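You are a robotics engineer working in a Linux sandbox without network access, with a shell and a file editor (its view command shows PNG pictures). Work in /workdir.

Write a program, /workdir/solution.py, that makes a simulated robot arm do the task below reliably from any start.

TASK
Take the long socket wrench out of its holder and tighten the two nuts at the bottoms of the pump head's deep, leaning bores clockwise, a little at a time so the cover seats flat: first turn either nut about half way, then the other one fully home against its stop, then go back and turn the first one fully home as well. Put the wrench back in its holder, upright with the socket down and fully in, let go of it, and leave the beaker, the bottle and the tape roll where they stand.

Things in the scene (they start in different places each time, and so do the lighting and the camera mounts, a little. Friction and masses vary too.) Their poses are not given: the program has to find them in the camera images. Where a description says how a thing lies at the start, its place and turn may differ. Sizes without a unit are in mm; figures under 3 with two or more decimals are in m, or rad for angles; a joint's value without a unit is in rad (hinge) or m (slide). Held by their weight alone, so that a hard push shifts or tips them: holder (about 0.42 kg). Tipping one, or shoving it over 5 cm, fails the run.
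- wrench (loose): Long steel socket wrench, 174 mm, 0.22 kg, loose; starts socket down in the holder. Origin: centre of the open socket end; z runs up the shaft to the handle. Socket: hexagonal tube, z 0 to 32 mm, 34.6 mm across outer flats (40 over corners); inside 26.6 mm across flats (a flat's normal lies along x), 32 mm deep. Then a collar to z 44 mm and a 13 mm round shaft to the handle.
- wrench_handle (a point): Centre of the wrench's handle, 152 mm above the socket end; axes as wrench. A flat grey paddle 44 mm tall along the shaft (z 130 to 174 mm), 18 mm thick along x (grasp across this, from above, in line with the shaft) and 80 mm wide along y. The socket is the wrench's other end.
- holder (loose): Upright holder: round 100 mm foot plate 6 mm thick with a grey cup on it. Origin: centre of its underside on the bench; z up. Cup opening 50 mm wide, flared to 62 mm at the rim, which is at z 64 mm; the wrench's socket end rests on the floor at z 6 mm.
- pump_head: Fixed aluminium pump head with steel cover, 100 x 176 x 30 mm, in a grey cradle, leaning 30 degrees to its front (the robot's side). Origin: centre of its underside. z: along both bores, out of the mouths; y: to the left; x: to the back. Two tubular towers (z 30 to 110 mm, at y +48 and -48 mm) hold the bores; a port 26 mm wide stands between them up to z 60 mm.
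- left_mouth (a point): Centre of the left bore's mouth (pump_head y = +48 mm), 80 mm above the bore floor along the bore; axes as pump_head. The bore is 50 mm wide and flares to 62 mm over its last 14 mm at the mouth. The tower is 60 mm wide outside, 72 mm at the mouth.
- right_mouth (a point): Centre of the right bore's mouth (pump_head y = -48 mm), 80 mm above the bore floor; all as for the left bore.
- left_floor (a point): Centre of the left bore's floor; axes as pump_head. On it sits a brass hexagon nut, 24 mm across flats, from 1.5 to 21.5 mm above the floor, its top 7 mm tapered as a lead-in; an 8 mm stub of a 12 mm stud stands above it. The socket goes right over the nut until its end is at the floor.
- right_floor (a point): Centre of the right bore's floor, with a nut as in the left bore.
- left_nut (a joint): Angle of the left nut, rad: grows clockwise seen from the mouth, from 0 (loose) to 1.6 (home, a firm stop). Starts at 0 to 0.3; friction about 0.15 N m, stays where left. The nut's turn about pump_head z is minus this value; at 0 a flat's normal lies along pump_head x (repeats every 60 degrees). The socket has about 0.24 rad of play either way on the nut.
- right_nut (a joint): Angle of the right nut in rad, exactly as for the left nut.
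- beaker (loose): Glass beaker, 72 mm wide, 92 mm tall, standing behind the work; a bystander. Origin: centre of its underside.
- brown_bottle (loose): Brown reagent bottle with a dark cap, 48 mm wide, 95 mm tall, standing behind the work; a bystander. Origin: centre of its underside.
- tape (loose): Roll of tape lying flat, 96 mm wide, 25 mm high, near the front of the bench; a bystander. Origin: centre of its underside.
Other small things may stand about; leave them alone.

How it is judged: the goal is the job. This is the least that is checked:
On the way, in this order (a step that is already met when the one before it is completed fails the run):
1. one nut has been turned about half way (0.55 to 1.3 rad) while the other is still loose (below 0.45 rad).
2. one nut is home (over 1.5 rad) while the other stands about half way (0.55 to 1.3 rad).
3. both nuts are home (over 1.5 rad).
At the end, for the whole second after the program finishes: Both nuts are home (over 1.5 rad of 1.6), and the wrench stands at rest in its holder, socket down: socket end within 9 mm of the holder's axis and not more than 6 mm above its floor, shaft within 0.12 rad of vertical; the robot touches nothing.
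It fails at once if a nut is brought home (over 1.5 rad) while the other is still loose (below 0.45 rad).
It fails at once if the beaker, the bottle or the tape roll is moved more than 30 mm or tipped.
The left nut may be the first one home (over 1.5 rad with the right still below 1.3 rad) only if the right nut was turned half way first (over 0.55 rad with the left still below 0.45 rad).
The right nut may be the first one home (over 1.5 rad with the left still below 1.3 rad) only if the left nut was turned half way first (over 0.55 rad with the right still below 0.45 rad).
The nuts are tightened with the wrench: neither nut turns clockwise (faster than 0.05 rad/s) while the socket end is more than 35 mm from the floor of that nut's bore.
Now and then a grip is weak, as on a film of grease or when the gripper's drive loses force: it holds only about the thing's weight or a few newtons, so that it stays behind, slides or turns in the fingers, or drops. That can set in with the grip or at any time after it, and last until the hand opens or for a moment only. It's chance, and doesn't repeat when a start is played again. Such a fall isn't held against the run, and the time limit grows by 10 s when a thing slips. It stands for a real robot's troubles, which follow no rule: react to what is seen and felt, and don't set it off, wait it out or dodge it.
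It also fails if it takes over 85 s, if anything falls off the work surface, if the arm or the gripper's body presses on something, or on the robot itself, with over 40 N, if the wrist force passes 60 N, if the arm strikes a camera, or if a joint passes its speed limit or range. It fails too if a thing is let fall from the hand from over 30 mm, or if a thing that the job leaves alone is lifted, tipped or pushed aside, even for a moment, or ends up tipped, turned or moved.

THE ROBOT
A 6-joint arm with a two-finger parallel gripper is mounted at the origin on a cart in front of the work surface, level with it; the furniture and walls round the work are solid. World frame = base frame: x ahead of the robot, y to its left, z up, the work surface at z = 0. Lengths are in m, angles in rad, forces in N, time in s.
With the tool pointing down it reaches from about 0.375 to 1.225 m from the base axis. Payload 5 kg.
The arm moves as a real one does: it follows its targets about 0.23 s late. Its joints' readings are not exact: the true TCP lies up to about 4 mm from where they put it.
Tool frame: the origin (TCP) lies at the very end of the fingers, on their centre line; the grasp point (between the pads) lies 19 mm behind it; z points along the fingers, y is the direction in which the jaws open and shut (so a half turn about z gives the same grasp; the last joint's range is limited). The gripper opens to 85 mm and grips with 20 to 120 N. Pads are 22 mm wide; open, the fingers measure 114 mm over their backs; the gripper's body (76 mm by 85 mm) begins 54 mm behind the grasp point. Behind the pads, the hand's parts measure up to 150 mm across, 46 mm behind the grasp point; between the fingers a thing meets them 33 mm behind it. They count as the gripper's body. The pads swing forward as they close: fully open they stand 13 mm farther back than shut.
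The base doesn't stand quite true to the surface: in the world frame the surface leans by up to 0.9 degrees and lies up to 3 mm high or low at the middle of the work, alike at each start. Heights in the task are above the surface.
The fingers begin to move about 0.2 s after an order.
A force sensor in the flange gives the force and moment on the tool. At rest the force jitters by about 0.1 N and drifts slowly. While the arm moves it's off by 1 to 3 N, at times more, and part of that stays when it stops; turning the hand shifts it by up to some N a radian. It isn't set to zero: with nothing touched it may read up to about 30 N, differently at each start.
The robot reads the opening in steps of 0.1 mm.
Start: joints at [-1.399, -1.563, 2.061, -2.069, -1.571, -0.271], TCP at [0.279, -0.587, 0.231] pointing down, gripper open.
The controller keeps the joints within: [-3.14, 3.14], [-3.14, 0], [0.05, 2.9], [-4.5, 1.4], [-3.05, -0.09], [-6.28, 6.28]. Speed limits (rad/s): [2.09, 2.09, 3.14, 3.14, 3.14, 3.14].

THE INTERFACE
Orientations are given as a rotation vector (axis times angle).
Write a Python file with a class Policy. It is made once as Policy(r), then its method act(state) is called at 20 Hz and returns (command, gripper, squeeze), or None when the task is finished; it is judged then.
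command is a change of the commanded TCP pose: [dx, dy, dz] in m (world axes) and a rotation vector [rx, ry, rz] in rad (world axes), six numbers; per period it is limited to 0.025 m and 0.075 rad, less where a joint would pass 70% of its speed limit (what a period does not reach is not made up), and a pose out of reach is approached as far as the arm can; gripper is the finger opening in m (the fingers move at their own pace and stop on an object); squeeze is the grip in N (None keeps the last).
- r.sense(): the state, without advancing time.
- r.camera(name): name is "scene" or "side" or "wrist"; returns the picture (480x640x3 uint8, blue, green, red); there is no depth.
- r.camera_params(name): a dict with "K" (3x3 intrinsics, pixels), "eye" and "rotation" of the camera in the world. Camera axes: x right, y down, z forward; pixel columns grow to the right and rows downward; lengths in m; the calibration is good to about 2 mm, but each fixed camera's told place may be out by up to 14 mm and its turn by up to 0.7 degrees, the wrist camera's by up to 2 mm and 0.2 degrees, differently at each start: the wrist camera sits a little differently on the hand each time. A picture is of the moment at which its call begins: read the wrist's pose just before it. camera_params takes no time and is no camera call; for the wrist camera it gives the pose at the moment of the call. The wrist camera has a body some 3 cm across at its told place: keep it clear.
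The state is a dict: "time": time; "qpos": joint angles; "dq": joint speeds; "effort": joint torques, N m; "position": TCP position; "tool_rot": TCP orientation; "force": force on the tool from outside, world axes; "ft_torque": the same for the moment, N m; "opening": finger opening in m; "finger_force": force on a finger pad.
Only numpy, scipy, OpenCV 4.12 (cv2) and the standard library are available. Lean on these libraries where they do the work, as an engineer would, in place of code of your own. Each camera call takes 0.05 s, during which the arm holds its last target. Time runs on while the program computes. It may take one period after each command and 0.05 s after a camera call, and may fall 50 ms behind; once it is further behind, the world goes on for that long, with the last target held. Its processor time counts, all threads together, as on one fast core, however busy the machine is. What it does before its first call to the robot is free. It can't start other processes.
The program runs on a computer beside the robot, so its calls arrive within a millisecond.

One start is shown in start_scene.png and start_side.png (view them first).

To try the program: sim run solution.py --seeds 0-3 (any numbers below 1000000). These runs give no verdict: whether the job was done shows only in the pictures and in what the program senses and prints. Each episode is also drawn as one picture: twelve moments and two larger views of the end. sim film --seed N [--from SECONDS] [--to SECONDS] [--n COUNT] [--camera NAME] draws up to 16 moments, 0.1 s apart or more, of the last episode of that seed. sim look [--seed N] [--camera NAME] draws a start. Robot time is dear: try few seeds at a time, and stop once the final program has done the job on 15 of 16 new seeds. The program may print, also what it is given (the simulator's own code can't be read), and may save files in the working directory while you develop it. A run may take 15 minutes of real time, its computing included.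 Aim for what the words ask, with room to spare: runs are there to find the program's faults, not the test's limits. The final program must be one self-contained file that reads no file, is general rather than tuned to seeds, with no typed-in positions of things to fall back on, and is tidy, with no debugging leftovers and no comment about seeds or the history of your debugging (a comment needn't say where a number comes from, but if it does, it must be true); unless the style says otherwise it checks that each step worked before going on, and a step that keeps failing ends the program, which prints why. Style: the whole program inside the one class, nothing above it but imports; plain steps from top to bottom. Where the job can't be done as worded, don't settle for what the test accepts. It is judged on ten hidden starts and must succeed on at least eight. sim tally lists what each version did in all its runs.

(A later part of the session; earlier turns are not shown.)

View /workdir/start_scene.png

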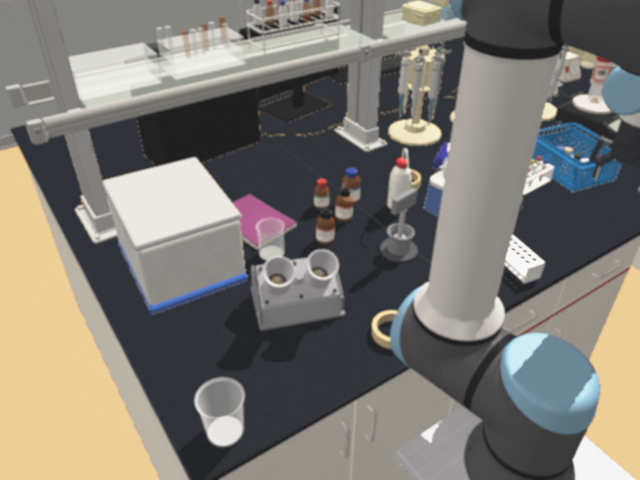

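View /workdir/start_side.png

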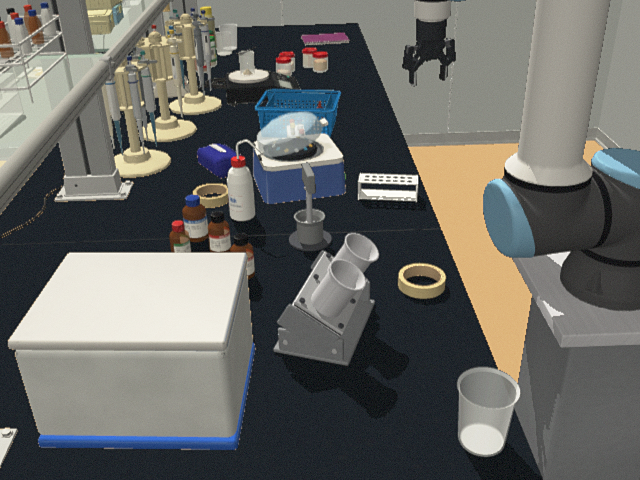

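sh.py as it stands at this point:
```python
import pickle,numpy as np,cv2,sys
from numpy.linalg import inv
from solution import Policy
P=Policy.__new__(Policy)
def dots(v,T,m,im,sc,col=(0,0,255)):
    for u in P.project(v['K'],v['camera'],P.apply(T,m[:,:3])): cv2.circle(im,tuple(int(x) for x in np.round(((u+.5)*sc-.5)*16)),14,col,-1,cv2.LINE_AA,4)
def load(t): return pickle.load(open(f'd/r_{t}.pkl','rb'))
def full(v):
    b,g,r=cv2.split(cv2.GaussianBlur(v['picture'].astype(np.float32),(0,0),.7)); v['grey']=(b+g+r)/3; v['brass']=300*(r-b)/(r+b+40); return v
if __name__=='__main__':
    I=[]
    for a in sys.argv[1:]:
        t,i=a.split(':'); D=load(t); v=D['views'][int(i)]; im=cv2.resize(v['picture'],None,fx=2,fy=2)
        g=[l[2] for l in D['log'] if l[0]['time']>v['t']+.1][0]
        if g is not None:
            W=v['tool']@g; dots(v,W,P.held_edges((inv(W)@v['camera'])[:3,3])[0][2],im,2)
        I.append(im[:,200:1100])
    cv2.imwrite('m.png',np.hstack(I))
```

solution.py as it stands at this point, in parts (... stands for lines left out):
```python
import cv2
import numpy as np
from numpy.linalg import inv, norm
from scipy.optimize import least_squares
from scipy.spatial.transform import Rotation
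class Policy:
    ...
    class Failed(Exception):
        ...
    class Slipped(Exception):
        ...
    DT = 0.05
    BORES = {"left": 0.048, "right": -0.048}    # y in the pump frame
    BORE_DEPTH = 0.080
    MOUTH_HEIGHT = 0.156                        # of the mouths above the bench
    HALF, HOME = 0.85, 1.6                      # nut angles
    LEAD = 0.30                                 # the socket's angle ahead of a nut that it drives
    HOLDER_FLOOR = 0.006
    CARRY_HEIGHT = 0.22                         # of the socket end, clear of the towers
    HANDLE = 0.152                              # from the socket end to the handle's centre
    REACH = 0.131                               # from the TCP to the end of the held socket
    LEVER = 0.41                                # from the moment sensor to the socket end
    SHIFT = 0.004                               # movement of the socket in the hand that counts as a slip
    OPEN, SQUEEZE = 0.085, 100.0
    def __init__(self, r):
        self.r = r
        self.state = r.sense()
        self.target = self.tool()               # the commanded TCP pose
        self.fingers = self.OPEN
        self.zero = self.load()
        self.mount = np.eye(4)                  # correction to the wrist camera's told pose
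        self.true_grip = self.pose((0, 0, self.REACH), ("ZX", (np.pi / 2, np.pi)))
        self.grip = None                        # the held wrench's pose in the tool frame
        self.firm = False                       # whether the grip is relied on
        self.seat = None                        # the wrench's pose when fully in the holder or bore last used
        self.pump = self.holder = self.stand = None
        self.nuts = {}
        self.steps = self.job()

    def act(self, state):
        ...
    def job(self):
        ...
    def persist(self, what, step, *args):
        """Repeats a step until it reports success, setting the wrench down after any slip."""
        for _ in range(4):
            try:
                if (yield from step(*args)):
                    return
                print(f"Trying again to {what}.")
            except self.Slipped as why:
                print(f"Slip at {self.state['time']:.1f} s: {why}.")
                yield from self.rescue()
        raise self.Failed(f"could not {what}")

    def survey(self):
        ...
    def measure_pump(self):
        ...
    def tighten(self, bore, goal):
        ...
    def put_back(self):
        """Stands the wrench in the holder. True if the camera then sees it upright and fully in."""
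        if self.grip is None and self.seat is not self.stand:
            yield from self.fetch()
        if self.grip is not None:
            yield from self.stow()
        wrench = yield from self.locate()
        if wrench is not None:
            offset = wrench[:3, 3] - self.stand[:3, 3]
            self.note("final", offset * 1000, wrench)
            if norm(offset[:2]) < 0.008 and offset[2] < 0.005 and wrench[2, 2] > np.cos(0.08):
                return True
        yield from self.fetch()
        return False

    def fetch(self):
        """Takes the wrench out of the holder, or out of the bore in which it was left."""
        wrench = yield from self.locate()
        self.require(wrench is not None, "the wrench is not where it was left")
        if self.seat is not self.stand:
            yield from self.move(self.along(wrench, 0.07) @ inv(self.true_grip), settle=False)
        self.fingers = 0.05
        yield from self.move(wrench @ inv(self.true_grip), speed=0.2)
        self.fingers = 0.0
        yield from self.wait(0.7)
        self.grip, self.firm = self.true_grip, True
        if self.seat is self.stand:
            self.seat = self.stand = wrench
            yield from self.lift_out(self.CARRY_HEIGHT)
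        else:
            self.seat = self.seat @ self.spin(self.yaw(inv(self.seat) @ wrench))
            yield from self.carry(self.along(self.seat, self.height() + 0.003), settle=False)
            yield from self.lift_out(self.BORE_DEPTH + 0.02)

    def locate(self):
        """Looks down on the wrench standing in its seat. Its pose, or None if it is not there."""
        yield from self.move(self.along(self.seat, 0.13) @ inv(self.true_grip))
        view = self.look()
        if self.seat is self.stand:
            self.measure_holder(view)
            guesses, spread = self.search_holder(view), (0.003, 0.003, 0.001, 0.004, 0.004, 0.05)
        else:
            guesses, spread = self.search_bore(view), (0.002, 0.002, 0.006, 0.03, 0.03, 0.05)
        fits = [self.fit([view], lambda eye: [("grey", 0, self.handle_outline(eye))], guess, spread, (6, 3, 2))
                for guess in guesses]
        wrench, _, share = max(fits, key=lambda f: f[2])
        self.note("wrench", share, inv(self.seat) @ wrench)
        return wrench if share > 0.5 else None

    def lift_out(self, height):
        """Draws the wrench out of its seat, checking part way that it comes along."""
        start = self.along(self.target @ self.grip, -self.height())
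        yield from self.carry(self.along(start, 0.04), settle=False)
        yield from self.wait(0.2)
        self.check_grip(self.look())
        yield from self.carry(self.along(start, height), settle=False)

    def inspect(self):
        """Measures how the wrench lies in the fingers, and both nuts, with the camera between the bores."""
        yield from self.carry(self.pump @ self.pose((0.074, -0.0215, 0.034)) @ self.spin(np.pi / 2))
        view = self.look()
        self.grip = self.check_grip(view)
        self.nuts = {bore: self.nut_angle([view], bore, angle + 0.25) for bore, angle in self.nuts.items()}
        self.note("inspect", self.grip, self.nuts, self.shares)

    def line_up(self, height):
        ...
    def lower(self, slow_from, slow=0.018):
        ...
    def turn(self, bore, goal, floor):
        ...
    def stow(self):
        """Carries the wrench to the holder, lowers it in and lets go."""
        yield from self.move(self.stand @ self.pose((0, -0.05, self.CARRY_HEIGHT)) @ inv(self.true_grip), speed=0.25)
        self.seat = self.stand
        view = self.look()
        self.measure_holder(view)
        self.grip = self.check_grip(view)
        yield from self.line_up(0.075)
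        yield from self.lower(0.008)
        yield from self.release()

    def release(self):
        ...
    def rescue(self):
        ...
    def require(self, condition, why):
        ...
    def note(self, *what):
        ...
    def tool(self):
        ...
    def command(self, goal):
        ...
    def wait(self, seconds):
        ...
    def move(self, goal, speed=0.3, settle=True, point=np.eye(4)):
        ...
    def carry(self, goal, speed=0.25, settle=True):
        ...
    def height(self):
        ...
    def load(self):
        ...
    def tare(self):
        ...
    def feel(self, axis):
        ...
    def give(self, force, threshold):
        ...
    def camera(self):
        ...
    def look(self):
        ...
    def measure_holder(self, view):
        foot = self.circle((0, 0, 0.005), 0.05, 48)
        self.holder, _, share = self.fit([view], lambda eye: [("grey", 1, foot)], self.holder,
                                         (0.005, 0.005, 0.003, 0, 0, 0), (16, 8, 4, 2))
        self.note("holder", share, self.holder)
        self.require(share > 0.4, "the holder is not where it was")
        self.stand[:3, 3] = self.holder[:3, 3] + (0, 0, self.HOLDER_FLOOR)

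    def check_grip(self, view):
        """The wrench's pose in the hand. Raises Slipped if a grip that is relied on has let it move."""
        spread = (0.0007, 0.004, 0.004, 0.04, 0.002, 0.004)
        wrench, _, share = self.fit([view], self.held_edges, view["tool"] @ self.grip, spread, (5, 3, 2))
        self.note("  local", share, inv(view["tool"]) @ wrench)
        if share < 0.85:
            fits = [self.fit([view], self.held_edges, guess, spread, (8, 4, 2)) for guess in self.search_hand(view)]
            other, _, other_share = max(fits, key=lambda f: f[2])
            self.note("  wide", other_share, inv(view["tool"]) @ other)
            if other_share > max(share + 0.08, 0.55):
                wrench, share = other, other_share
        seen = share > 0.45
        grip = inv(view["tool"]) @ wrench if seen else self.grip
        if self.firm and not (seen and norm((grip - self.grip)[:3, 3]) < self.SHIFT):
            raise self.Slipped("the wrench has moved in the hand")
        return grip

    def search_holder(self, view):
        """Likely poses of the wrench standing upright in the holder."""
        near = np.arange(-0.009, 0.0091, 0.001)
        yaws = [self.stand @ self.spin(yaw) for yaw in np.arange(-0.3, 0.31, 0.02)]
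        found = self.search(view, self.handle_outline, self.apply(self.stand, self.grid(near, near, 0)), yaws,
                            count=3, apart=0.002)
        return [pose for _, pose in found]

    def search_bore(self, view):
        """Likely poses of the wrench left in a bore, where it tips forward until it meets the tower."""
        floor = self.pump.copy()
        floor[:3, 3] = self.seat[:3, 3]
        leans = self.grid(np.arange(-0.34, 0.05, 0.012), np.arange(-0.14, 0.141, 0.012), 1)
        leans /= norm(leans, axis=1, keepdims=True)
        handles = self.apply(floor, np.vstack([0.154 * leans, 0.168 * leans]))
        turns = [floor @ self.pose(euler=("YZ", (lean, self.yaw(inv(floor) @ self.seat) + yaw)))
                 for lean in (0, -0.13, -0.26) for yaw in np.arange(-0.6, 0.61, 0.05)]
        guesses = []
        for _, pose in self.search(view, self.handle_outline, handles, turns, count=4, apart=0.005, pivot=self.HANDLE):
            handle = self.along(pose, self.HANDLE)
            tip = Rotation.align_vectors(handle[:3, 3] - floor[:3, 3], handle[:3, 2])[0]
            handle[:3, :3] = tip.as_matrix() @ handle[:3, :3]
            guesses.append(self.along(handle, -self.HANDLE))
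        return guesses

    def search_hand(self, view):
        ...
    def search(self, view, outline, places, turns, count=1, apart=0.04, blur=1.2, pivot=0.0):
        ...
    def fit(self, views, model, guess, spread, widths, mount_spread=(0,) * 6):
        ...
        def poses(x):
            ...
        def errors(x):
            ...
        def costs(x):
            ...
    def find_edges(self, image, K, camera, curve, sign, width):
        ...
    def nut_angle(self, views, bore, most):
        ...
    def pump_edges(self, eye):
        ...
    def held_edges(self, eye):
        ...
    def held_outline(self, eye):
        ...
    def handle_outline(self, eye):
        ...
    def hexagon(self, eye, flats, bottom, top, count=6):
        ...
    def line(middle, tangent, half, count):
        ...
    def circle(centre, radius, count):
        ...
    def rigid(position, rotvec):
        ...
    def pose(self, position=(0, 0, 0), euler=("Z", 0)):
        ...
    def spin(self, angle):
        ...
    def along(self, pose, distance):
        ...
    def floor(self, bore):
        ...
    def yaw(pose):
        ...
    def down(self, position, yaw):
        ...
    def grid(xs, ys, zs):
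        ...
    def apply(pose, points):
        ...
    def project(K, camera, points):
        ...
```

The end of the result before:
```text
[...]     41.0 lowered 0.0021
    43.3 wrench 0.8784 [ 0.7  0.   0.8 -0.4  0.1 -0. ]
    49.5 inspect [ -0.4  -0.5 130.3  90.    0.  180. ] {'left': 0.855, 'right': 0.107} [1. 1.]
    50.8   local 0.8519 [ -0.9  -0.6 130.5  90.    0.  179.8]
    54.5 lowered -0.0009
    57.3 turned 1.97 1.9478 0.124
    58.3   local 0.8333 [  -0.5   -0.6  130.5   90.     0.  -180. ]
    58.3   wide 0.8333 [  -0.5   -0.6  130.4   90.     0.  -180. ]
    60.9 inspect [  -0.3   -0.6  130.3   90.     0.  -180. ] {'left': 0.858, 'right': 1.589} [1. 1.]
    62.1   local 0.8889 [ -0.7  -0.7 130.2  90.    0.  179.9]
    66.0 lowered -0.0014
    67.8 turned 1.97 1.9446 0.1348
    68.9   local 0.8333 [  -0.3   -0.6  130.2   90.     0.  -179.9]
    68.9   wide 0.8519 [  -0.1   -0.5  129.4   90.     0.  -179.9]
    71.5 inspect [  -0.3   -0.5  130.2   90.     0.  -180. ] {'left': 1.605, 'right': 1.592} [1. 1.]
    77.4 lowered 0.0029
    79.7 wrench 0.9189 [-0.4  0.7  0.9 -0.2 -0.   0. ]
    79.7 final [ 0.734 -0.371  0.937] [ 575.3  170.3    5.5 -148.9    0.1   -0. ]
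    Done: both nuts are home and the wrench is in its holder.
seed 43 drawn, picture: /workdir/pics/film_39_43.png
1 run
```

```bash
cd /workdir; cat > t.py <<'E'
from sh import *
import glob
from scipy.spatial.transform import Rotation as Ro
np.set_printoptions(precision=2,suppress=True,linewidth=200)
pp=lambda a:np.r_[a[:3,3]*1000,Ro.from_matrix(a[:3,:3]).as_euler('ZYX',degrees=True)].round(1)
for f in glob.glob('d/r_*'):
    D=pickle.load(open(f,'rb')); q=np.array([l[0]['qpos'] for l in D['log']]); 
    if q[:,2].max()>2.6: print(f,D['pump'][:2,3],q.min(0),q.max(0),D['log'][q[:,2].argmax()][4])
I=[]
for t,ts in(('247463',(27.5,37.9,53.8)),('272338',(26.8,37.9,43.9)),('239406',(39.4,))):
    D=load(t); P.pump=D['pump']; tg=P.pose((0,0,.131),("ZX",(np.pi/2,np.pi)))
    for tt in ts:
        v=full(min(D['views'],key=lambda v:abs(v['t']-tt))); P.seat=P.along(v['tool']@tg,-.13); print(t,tt)
        best=None
        for g in P.search_bore(v):
            W,_,sh=P.fit([v],lambda e:[('grey',0,P.handle_outline(e))],g,(0.002, 0.002, 0.006, 0.03, 0.03, 0.05),(6,3,2)); print('  ',pp(inv(P.seat)@g),pp(inv(P.seat)@W),round(sh,2))
            if best is None or sh>best[0]: best=(sh,W)
        W=best[1]; im=cv2.resize(v['picture'],None,fx=2,fy=2); e=(inv(W)@v['camera'])[:3,3]; dots(v,W,P.handle_outline(e),im,2); dots(v,W,P.circle((0,0,.044),.017,24),im,2,(0,255,0)); I.append(im[50:650,250:800])
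I.append(I[0]*0); cv2.imwrite('m.png',np.vstack([np.hstack(I[:4]),np.hstack(I[4:])]))
E
python3 t.py
```

View /workdir/m.png

```text
d/r_272823.pkl [ 0.48 -0.23] [-1.4  -2.31  1.68 -2.57 -1.58 -0.27] [ 0.1  -1.56  2.64 -1.34 -1.1   3.86] persist/tighten/lower
d/r_274993.pkl [0.5  0.13] [-1.4  -2.28  1.68 -2.79 -1.82 -0.27] [ 0.17 -1.39  2.66 -1.34 -1.32  4.92] persist/tighten/turn/carry/move
d/r_272338.pkl [0.55 0.19] [-1.4  -2.2   1.68 -3.3  -1.64 -0.27] [ 0.15 -1.39  2.77 -1.34 -1.15  3.52] persist/tighten/fetch/move
d/r_262843.pkl [0.49 0.17] [-1.4  -2.31  1.68 -2.8  -1.75 -0.27] [ 0.19 -1.45  2.66 -1.34 -1.26  4.85] tighten/turn/carry/move
d/r_246981.pkl [ 0.48 -0.1 ] [-1.4  -2.45  1.68 -2.65 -1.64 -0.27] [ 0.12 -1.49  2.69 -1.34 -1.17  4.2 ] persist/tighten/turn/carry/move
d/r_267894.pkl [0.5  0.16] [-1.4  -2.24  1.68 -2.8  -1.84 -0.27] [ 0.25 -1.55  2.65 -1.34 -1.29  4.93] persist/tighten/turn/carry/move
d/r_239406.pkl [ 0.53 -0.18] [-1.4  -2.26  1.68 -3.06 -1.61 -0.27] [ 0.12 -1.47  2.79 -1.34 -1.09  4.27] persist/tighten/fetch/wait
d/r_247463.pkl [0.49 0.22] [-1.4  -2.4   1.68 -3.33 -1.86 -0.27] [ 0.42 -1.45  2.84 -1.34 -1.25  4.67] persist/tighten/fetch/wait
d/r_251011.pkl [0.49 0.19] [-1.4  -2.3   1.68 -2.81 -1.72 -0.27] [ 0.22 -1.37  2.66 -1.34 -1.26  4.59] tighten/turn/carry/move
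d/r_262457.pkl [ 0.5  -0.21] [-1.4  -2.28  1.68 -2.52 -1.58 -0.27] [ 0.15 -1.52  2.62 -1.34 -1.08  3.74] persist/tighten/lift_out/carry/move
d/r_249644.pkl [ 0.47 -0.19] [-1.4  -2.37  1.68 -2.32 -1.58 -0.27] [-0.1  -1.56  2.64 -1.34 -1.05  3.49] tighten/lower
d/r_256859.pkl [ 0.47 -0.2 ] [-1.4  -2.37  1.68 -2.41 -1.58 -0.27] [ 0.06 -1.56  2.65 -1.34 -1.06  3.68] tighten/lower
d/r_282899.pkl [ 0.52 -0.16] [-1.4  -2.22  1.68 -2.79 -1.62 -0.27] [ 0.01 -1.55  2.62 -1.34 -1.22  4.51] tighten/turn/carry/move
d/r_234797.pkl [0.46 0.18] [-1.4  -2.38  1.68 -2.77 -1.82 -0.27] [ 0.28 -1.56  2.69 -1.34 -1.28  4.86] persist/tighten/lift_out/carry/move
247463 27.5
   [ -0.2   0.5   1.9  17.5  -2.2 -15.7] [ -0.7  -1.3  -2.   19.9  -1.6 -15.5] 0.61
   [ -0.2   0.4   1.9  20.   -1.6 -13.8] [ -1.3  -0.8   2.4  19.7  -1.2 -14.4] 0.81
   [ -1.4   3.6  15.5  17.3  -1.  -14.1] [ -3.2   0.4   8.5  19.3  -0.2 -14.3] 0.65
   [  0.    0.4   2.   18.6   4.7 -10.9] [  0.8   0.5   2.   18.3   3.6 -11.1] 0.41
247463 37.9
   [ -0.7   3.7  15.6  -2.5  -3.1 -13.2] [ -2.2   1.    7.3   0.1  -2.5 -13.4] 0.7
   [ -0.1   0.5   1.9   0.3  -3.3 -13.8] [ -1.1  -0.    2.1   0.1  -3.1 -13.8] 0.84
   [  0.9   3.8  15.5  -4.    2.2 -13.8] [  1.    4.8  19.6  -2.5   2.3 -13.8] 0.41
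   [  0.4   4.   15.5  30.6   8.7 -11.7] [  0.4   4.8  18.5  31.1   8.9 -11.7] 0.16
247463 53.8
   [  0.1   0.5   1.9  -0.2   2.7 -13.5] [  0.2   0.8   2.6   1.4   3.2 -13.3] 0.76
   [ -0.1   0.6   1.9 -12.5  -6.3 -15.9] [  0.4   1.6   5.3 -13.6  -5.8 -15.2] 0.43
   [  0.1   0.5   1.9  -0.4   3.2 -15.3] [  0.1   1.3   4.6  -0.5   2.9 -15.2] 0.69
   [  0.7   3.5  15.6  -0.1   2.5 -12.8] [  0.8   3.7  15.7   1.    3.  -12.8] 0.74
272338 26.8
   [ -0.2   0.5   1.9  17.4  -1.6 -15.9] [ -2.6  -0.1   6.5  20.2   0.6 -15.2] 0.66
   [ -0.2   0.6   1.9  17.4  -1.6 -17.9] [ -1.6   0.1   1.   20.1  -0.2 -17.7] 0.51
   [ -0.3   0.3   2.   34.8  -2.  -10.4] [ -0.1  -0.3  -2.5  37.1  -1.9 -10.5] 0.46
   [ -1.3   3.8  15.5  17.2  -0.3 -14.3] [ -4.1   0.9  13.3  19.7   1.4 -14.7] 0.66
272338 37.9
   [ -0.6   3.8  15.5  -2.5  -2.9 -13.4] [ -2.8   2.6   8.6  -1.3  -2.3 -13.7] 0.64
   [  0.9   3.8  15.5  -1.3   3.  -13.8] [  1.    4.9  19.9  -2.4   2.3 -13.8] 0.54
   [ -0.1   0.5   1.9   0.4  -3.3 -14.6] [ -1.2  -0.2   1.7  -1.   -3.2 -13.9] 0.81
   [  0.1   0.5   1.9  -4.1   2.6 -13.3] [  0.3   1.8   7.3  -5.6   1.9 -13.6] 0.37
272338 43.9
   [ -0.2   0.4   1.9   1.1  -6.9 -12.3] [  0.4  -1.2  -2.4  -0.1  -7.9 -12.2] 0.86
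   [ -1.7   3.1  15.6   0.9  -5.9 -11.2] [ -2.1   0.4   6.7  -0.6  -6.4 -11.5] 0.76
   [ -2.5   3.2  15.5  -1.9  -9.4 -11.2] [ -3.2   4.3  18.5  -4.1  -9.8 -10.3] 0.26
   [ -0.4   0.4   1.9  -1.6 -11.3 -12.6] [ -0.8   0.    1.3  -3.5 -12.  -12.2] 0.22
239406 39.4
   [ -0.3   0.4   1.9  20.5  -4.7 -12.9] [ -1.7  -0.2   2.4  19.4  -4.7 -12.9] 0.92
   [ -2.1   2.8  15.6  17.5  -4.2 -11.8] [ -3.5   0.6   7.4  18.9  -3.8 -12.2] 0.77
   [ -0.4   0.4   1.9  15.2  -6.9 -14.1] [ -2.2   0.2   2.8  19.5  -4.5 -13.8] 0.7
   [-0.3  0.2  2.  17.7 -5.7 -7.3] [-0.6 -0.6 -1.2 17.3 -5.8 -6.8] 0.57
```

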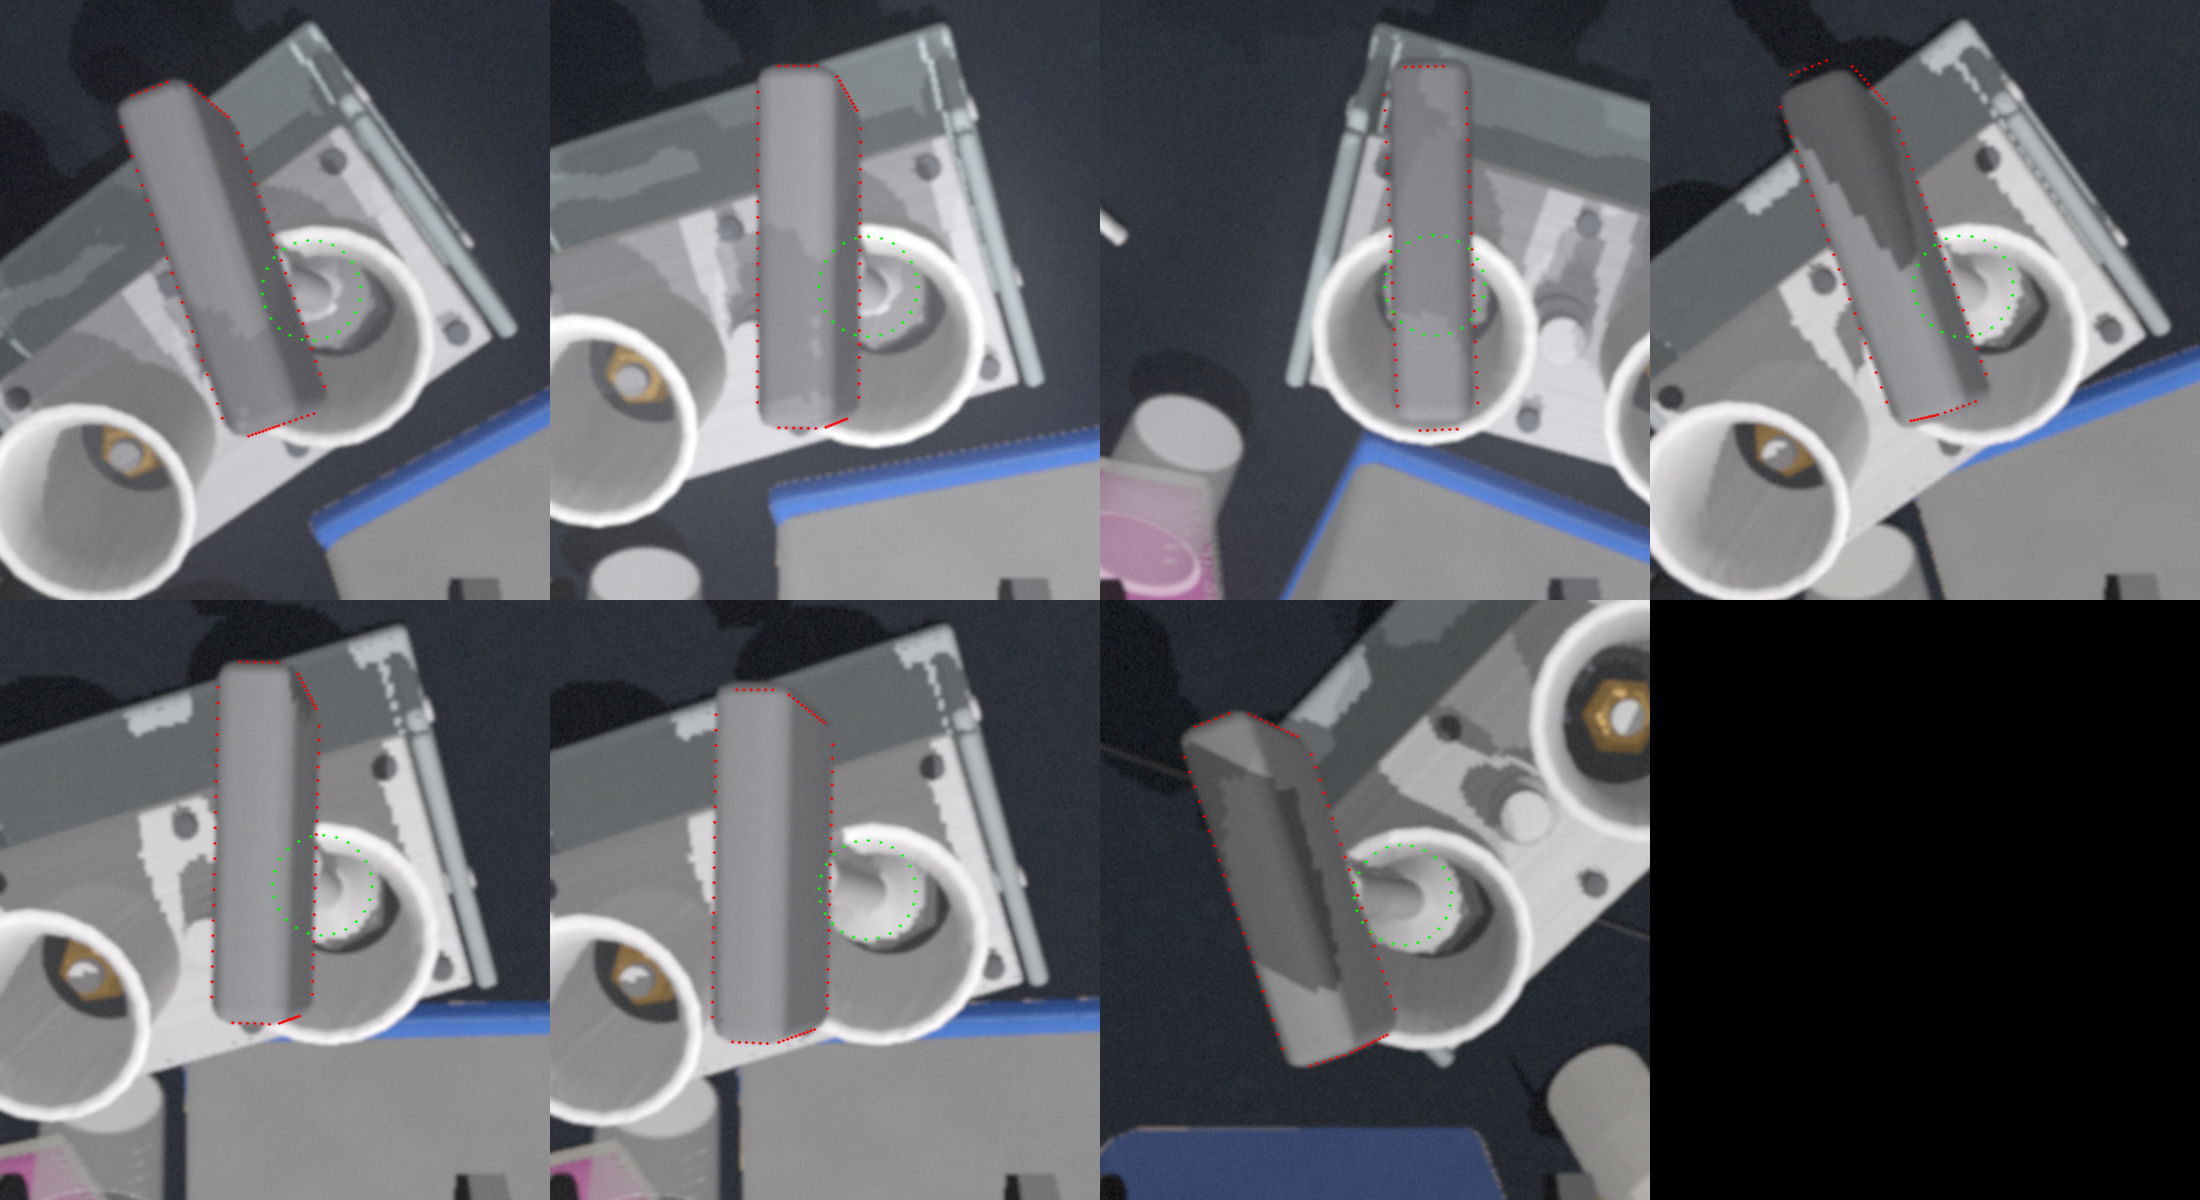

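```bash
cd /workdir; python3 - <<'E'
s=open('solution.py').read()
a=s.index("        if self.seat is self.stand:\n            self.measure_holder"); b=s.index("    def lift_out")
s=s[:a]+'''        if self.seat is self.stand:
            self.measure_holder(view)
            return self.fit_handle(view, self.search_holder(view), (0.003, 0.003, 0.001, 0.004, 0.004, 0.05))
        for height in 0.002, 0.018:             # over the nut, or else resting on top of it
            wrench = self.fit_handle(view, self.search_bore(view, height), (0.002, 0.002, 0.001, 0.03, 0.03, 0.05))
            if wrench is not None:
                return wrench

'''+s[b:]
s=s.replace('''    def check_grip(''','''    def fit_handle(self, view, guesses, spread):
        """The wrench's pose that best fits the handle's outline, or None if none fits."""
        fits = [self.fit([view], lambda eye: [("grey", 0, self.handle_outline(eye))], guess, spread, (6, 3, 2))
                for guess in guesses]
        wrench, _, share = max(fits, key=lambda f: f[2])
        self.note("wrench", share, inv(self.seat) @ wrench)
        return wrench if share > 0.5 else None

    def check_grip(''')
s=s.replace("def search_bore(self, view):","def search_bore(self, view, height):").replace("np.vstack([0.154 * leans, 0.168 * leans])","(self.HANDLE + height) * leans").replace("count=4, apart=0.005, pivot","count=5, apart=0.003, pivot")
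s=s.replace('''self.grip, self.firm = self.true_grip, True''','''self.grip, self.firm, self.slack = self.true_grip, True, 2.5 * self.SHIFT''')
s=s.replace('''        self.grip = self.check_grip(view)
        self.nuts =''','''        self.grip, self.slack = self.check_grip(view), self.SHIFT
        self.nuts =''').replace('''        self.grip = self.check_grip(view)
        yield from self.line_up''','''        self.grip, self.slack = self.check_grip(view), self.SHIFT
        yield from self.line_up''').replace("[:3, 3]) < self.SHIFT):\n            raise","[:3, 3]) < self.slack):\n            raise")
s=s.replace('''        self.seat = None   ''','''        self.slack = self.SHIFT                 # how far the socket may be from where the grip puts it
        self.seat = None   ''')
s=s.replace("for _ in range(4):\n            try","for _ in range(5):\n            try")
a=s.index('        """Stands the wrench in the holder.'); b=s.index("    def fetch")
s=s[:a]+'''        """Stands the wrench in the holder. True if the camera then sees it upright on the holder's axis."""
        if self.grip is None and self.seat is not self.stand:
            yield from self.fetch()
        if self.grip is not None:
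            yield from self.stow()
        wrench = yield from self.locate()
        if wrench is not None and norm((wrench - self.stand)[:2, 3]) < 0.007:
            return True
        yield from self.fetch()
        return False

'''+s[b:]
open('solution.py','w').write(s)
E
mk(){ (cat solution.py devtail.py; echo "FAULTS=$2; BEND=$3"; cat inj.py) > $1; }
mk f1.py "[('lose','lift_out',22,'s.height()>.02')]" "[]"
mk f2.py "[('lose','lift_out',10,'s.height()>.055'),('lose','lower',40,'s.height()<.07')]" "[]"
mk f3.py "[('dip','turn',42,'s.nuts[\"left\"]>1.5'),('dip','stow',50,'1')]" "[]"
sim run f1.py --seeds 41 > o1.txt & sim run f2.py --seeds 44 > o2.txt & sim run f3.py --seeds 45 > o3.txt; wait; cat o1.txt o2.txt o3.txt | grep -vE "local (0.8|0.9|1.0)|holder 0|holder 1"
```

```text
seed 41: ran (72.16 s, 2.16 s of it while the program computed)
  peaks (forces smoothed over 0.04 s; joint_speed as a share of its limit): {'wrist_N': 19.26, 'joint_speed': 0.64}
  printed:
    tag 272338
    8.2 pump fit 0.7262 [545.2 185.3 159.2  16.5 -30.5   0.2] [ 0.1  1.2 -0.  -0.  -0.  -0. ] {'left': 0.095, 'right': 0.124}
    11.4 wrench 0.8378 [ 0.9  1.2  0.4 -1.4  0.1  0. ]
    17.5 inspect [ -1.   -0.5 131.8  90.   -0.  179.8] {'left': 0.1, 'right': 0.131} [1. 1.]
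    22.5 lowered -0.0012
    24.4 turned 1.15 1.1356 -0.019
    INJECT lose 25.275
    25.4   wide 0.8519 [ -0.8  -0.4 132.7  90.    0.  180. ]
    Slip at 25.9 s: the fingers are empty.
    26.9 wrench 0.8243 [ -1.2  -0.8   2.4  20.3  -0.2 -14.7]
    Slip at 29.6 s: the fingers have lost their force.
    29.9   local 0.5185 [ -1.8  -0.1 129.2  90.    0.  179.1]
    29.9   wide 0.537 [ -2.3  -0.1 128.9  90.    0.  178.9]
    31.8 lowered -0.0018
    34.1 missed [ 2.8 -0.2  1.3 -0.  -1.5 -0. ]
    34.8 wrench 0.8784 [ -1.3   0.5   2.   -1.3  -3.6 -13.6]
    38.5   local 0.6111 [   1.5    0.   130.    89.9    0.1 -179.5]
    38.5   wide 0.6481 [   1.7    0.1  129.3   89.9    0.1 -179.4]
    40.4 missed [ 1.4  0.2  0.4  0.1 -0.3 -0.1]
    41.0 inspect [ -1.4   0.1 129.5  89.9   0.1 179.3] {'left': 0.836, 'right': 0.128} [1. 1.]
    45.9 lowered -0.0005
    48.5 turned 1.97 1.9413 0.1304
    49.5   wide 0.7778 [ -0.5   0.1 129.7  89.9   0.1 179.7]
    52.1 inspect [ -1.4   0.2 129.7  89.9   0.2 179.3] {'left': 0.841, 'right': 1.608} [1. 1.]
    57.0 lowered -0.0006
    59.0 turned 1.97 1.9394 0.1191
    60.0   wide 0.7778 [ -1.    0.2 128.9  89.9   0.1 179.4]
    62.5 inspect [ -1.4   0.3 129.8  89.9   0.2 179.3] {'left': 1.601, 'right': 1.603} [1. 1.]
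    68.4 lowered 0.0017
    70.7 wrench 0.8108 [ 0.5  0.5  0.7  0.2  0.1 -0. ]
    Done: both nuts are home and the wrench is in its holder.
seed 41 drawn, picture: /workdir/pics/film_43_41.png
1 run
seed 44: ran (72.58 s, 1.93 s of it while the program computed)
  peaks (forces smoothed over 0.04 s; joint_speed as a share of its limit): {'wrist_N': 10.82, 'joint_speed': 0.64}
  printed:
    tag 251525
    7.9 pump fit 0.6875 [546.9 221.2 159.1  -8.2 -30.4   0.3] [ 1.7  0.1 -0.1  0.   0.   0. ] {'left': 0.045, 'right': 0.216}
    11.1 wrench 0.8649 [ 0.6  1.7  0.3 -1.4  0.1  0. ]
    INJECT lose 14.1667
    Slip at 14.6 s: the fingers are empty.
    15.7 wrench 0.7703 [ 2.3  1.3  0.7 -0.3  0.1  0. ]
    21.7 inspect [ -1.4  -0.2 132.   90.   -0.  179.4] {'left': 0.035, 'right': 0.27} [1. 1.]
    22.9   wide 0.6481 [   9.5   -0.1  134.3   90.    -0.  -176. ]
    26.8 lowered -0.0011
    28.8 turned 1.15 1.1385 -0.0214
    31.7 inspect [ -1.4  -0.2 131.9  90.   -0.  179.4] {'left': 0.829, 'right': 0.272} [1. 1.]
    32.8   wide 0.6481 [   9.8   -0.1  133.9   90.    -0.  -175.9]
    36.7 lowered -0.0011
    39.3 turned 1.97 1.9528 0.1061
    40.4   local 0.7963 [ -1.4  -0.4 132.5  90.   -0.1 179.5]
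    40.4   wide 0.6667 [   2.8   -0.2  133.1   90.    -0.  -178.9]
    42.9 inspect [ -1.4  -0.3 132.1  89.9  -0.1 179.4] {'left': 0.837, 'right': 1.609} [1. 1.]
    44.2   wide 0.7222 [   8.6   -0.3  134.6   90.    -0.  -176.3]
    INJECT lose 45.225
    Slip at 45.7 s: the fingers are empty.
    46.8 wrench 0.9324 [ -0.5   1.    1.7   2.7  -0.9 -14. ]
    50.3   local 0.7407 [   2.    -0.2  131.3   90.    -0.  -178.7]
    50.3   wide 0.7407 [   2.2   -0.2  131.4   90.    -0.  -178.6]
    52.2 inspect [ -3.1  -0.  129.4  90.    0.  179.1] {'left': 0.826, 'right': 1.609} [1. 1.]
    53.5   wide 0.6852 [   7.3   -0.1  131.3   90.    -0.  -176.5]
    57.3 lowered -0.0009
    59.3 turned 1.97 1.9474 0.107
    60.3   local 0.7407 [ -3.   -0.1 129.5  90.   -0.  179.1]
    60.3   wide 0.7037 [ -3.6  -0.3 132.1  90.    0.  179.1]
    62.9 inspect [ -2.9   0.  128.6  90.    0.  179.1] {'left': 1.602, 'right': 1.602} [1. 1.]
    68.8 lowered 0.0013
    71.1 wrench 0.9054 [ 0.2  1.5  0.4 -0.  -0.  -0. ]
    Done: both nuts are home and the wrench is in its holder.
seed 44 drawn, picture: /workdir/pics/film_41_44.png
1 run
seed 45: ran (65.53 s, 1.98 s of it while the program computed)
  peaks (forces smoothed over 0.04 s; joint_speed as a share of its limit): {'wrist_N': 15.52, 'joint_speed': 0.64}
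  printed:
    tag 283246
    7.8 pump fit 0.756 [ 576.9 -193.4  154.9   -1.   -30.3    0.6] [-0.1 -0.3 -0.1 -0.  -0.   0. ] {'left': 0.148, 'right': 0.127}
    11.2 wrench 0.9459 [0.9 0.5 0.1 0.5 0.1 0. ]
    17.4 inspect [ -0.2  -0.5 130.7  90.    0.  179.9] {'left': 0.15, 'right': 0.12} [1. 1.]
    22.3 lowered -0.0009
    24.1 turned 1.15 1.1363 -0.0219
    25.2   local 0.7593 [ -0.3  -0.7 131.4  90.   -0.  180. ]
    25.2   wide 0.7593 [  -0.1   -0.7  131.5   90.     0.  -179.9]
    27.2 inspect [ -0.3  -0.6 131.   90.    0.  179.9] {'left': 0.827, 'right': 0.117} [1. 1.]
    32.1 lowered -0.0009
    34.9 turned 1.97 1.9496 0.1062
    35.9   local 0.7963 [ -0.5  -0.7 131.5  90.    0.  180. ]
    35.9   wide 0.6111 [   5.9   -0.7  131.4   90.1   -0.  -177.5]
    38.6 inspect [ -0.3  -0.5 130.9  90.    0.  179.9] {'left': 0.823, 'right': 1.601} [1. 1.]
    43.6 lowered -0.0011
    INJECT dip 45.3083
    Slip at 45.3 s: the fingers have lost their force.
    45.6   local 0.6111 [  -0.2   -0.7  131.    90.     0.  -180. ]
    45.6   wide 0.5741 [ -6.   -0.6 129.3  90.    0.  177.6]
    46.5 lowered 0.0012
    48.9 wrench 0.8784 [ -0.4  -0.2   0.6  21.1 -10.2 -10.8]
    52.6   local 0.5556 [   0.1    0.2  130.7   90.    -0.  -180. ]
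    52.6   wide 0.6667 [   5.8   -0.1  128.1   90.     0.1 -177.4]
    55.0   wide 0.8148 [ -0.8   0.2 127.5  89.9   0.1 179.8]
    55.0 inspect [ -0.7   0.2 127.4  89.9   0.1 179.8] {'left': 1.607, 'right': 1.6} [1. 1.]
    INJECT dip 55.2417
    Slip at 55.2 s: the fingers have lost their force.
    57.8 missed [ 0.3  0.6  0.7  0.2 -0.2 -0.1]
    61.8 lowered 0.002
    64.1 wrench 0.9459 [-0.5  0.1  0.2  0.6  0.   0. ]
    Done: both nuts are home and the wrench is in its holder.
seed 45 drawn, picture: /workdir/pics/film_42_45.png
1 run
```

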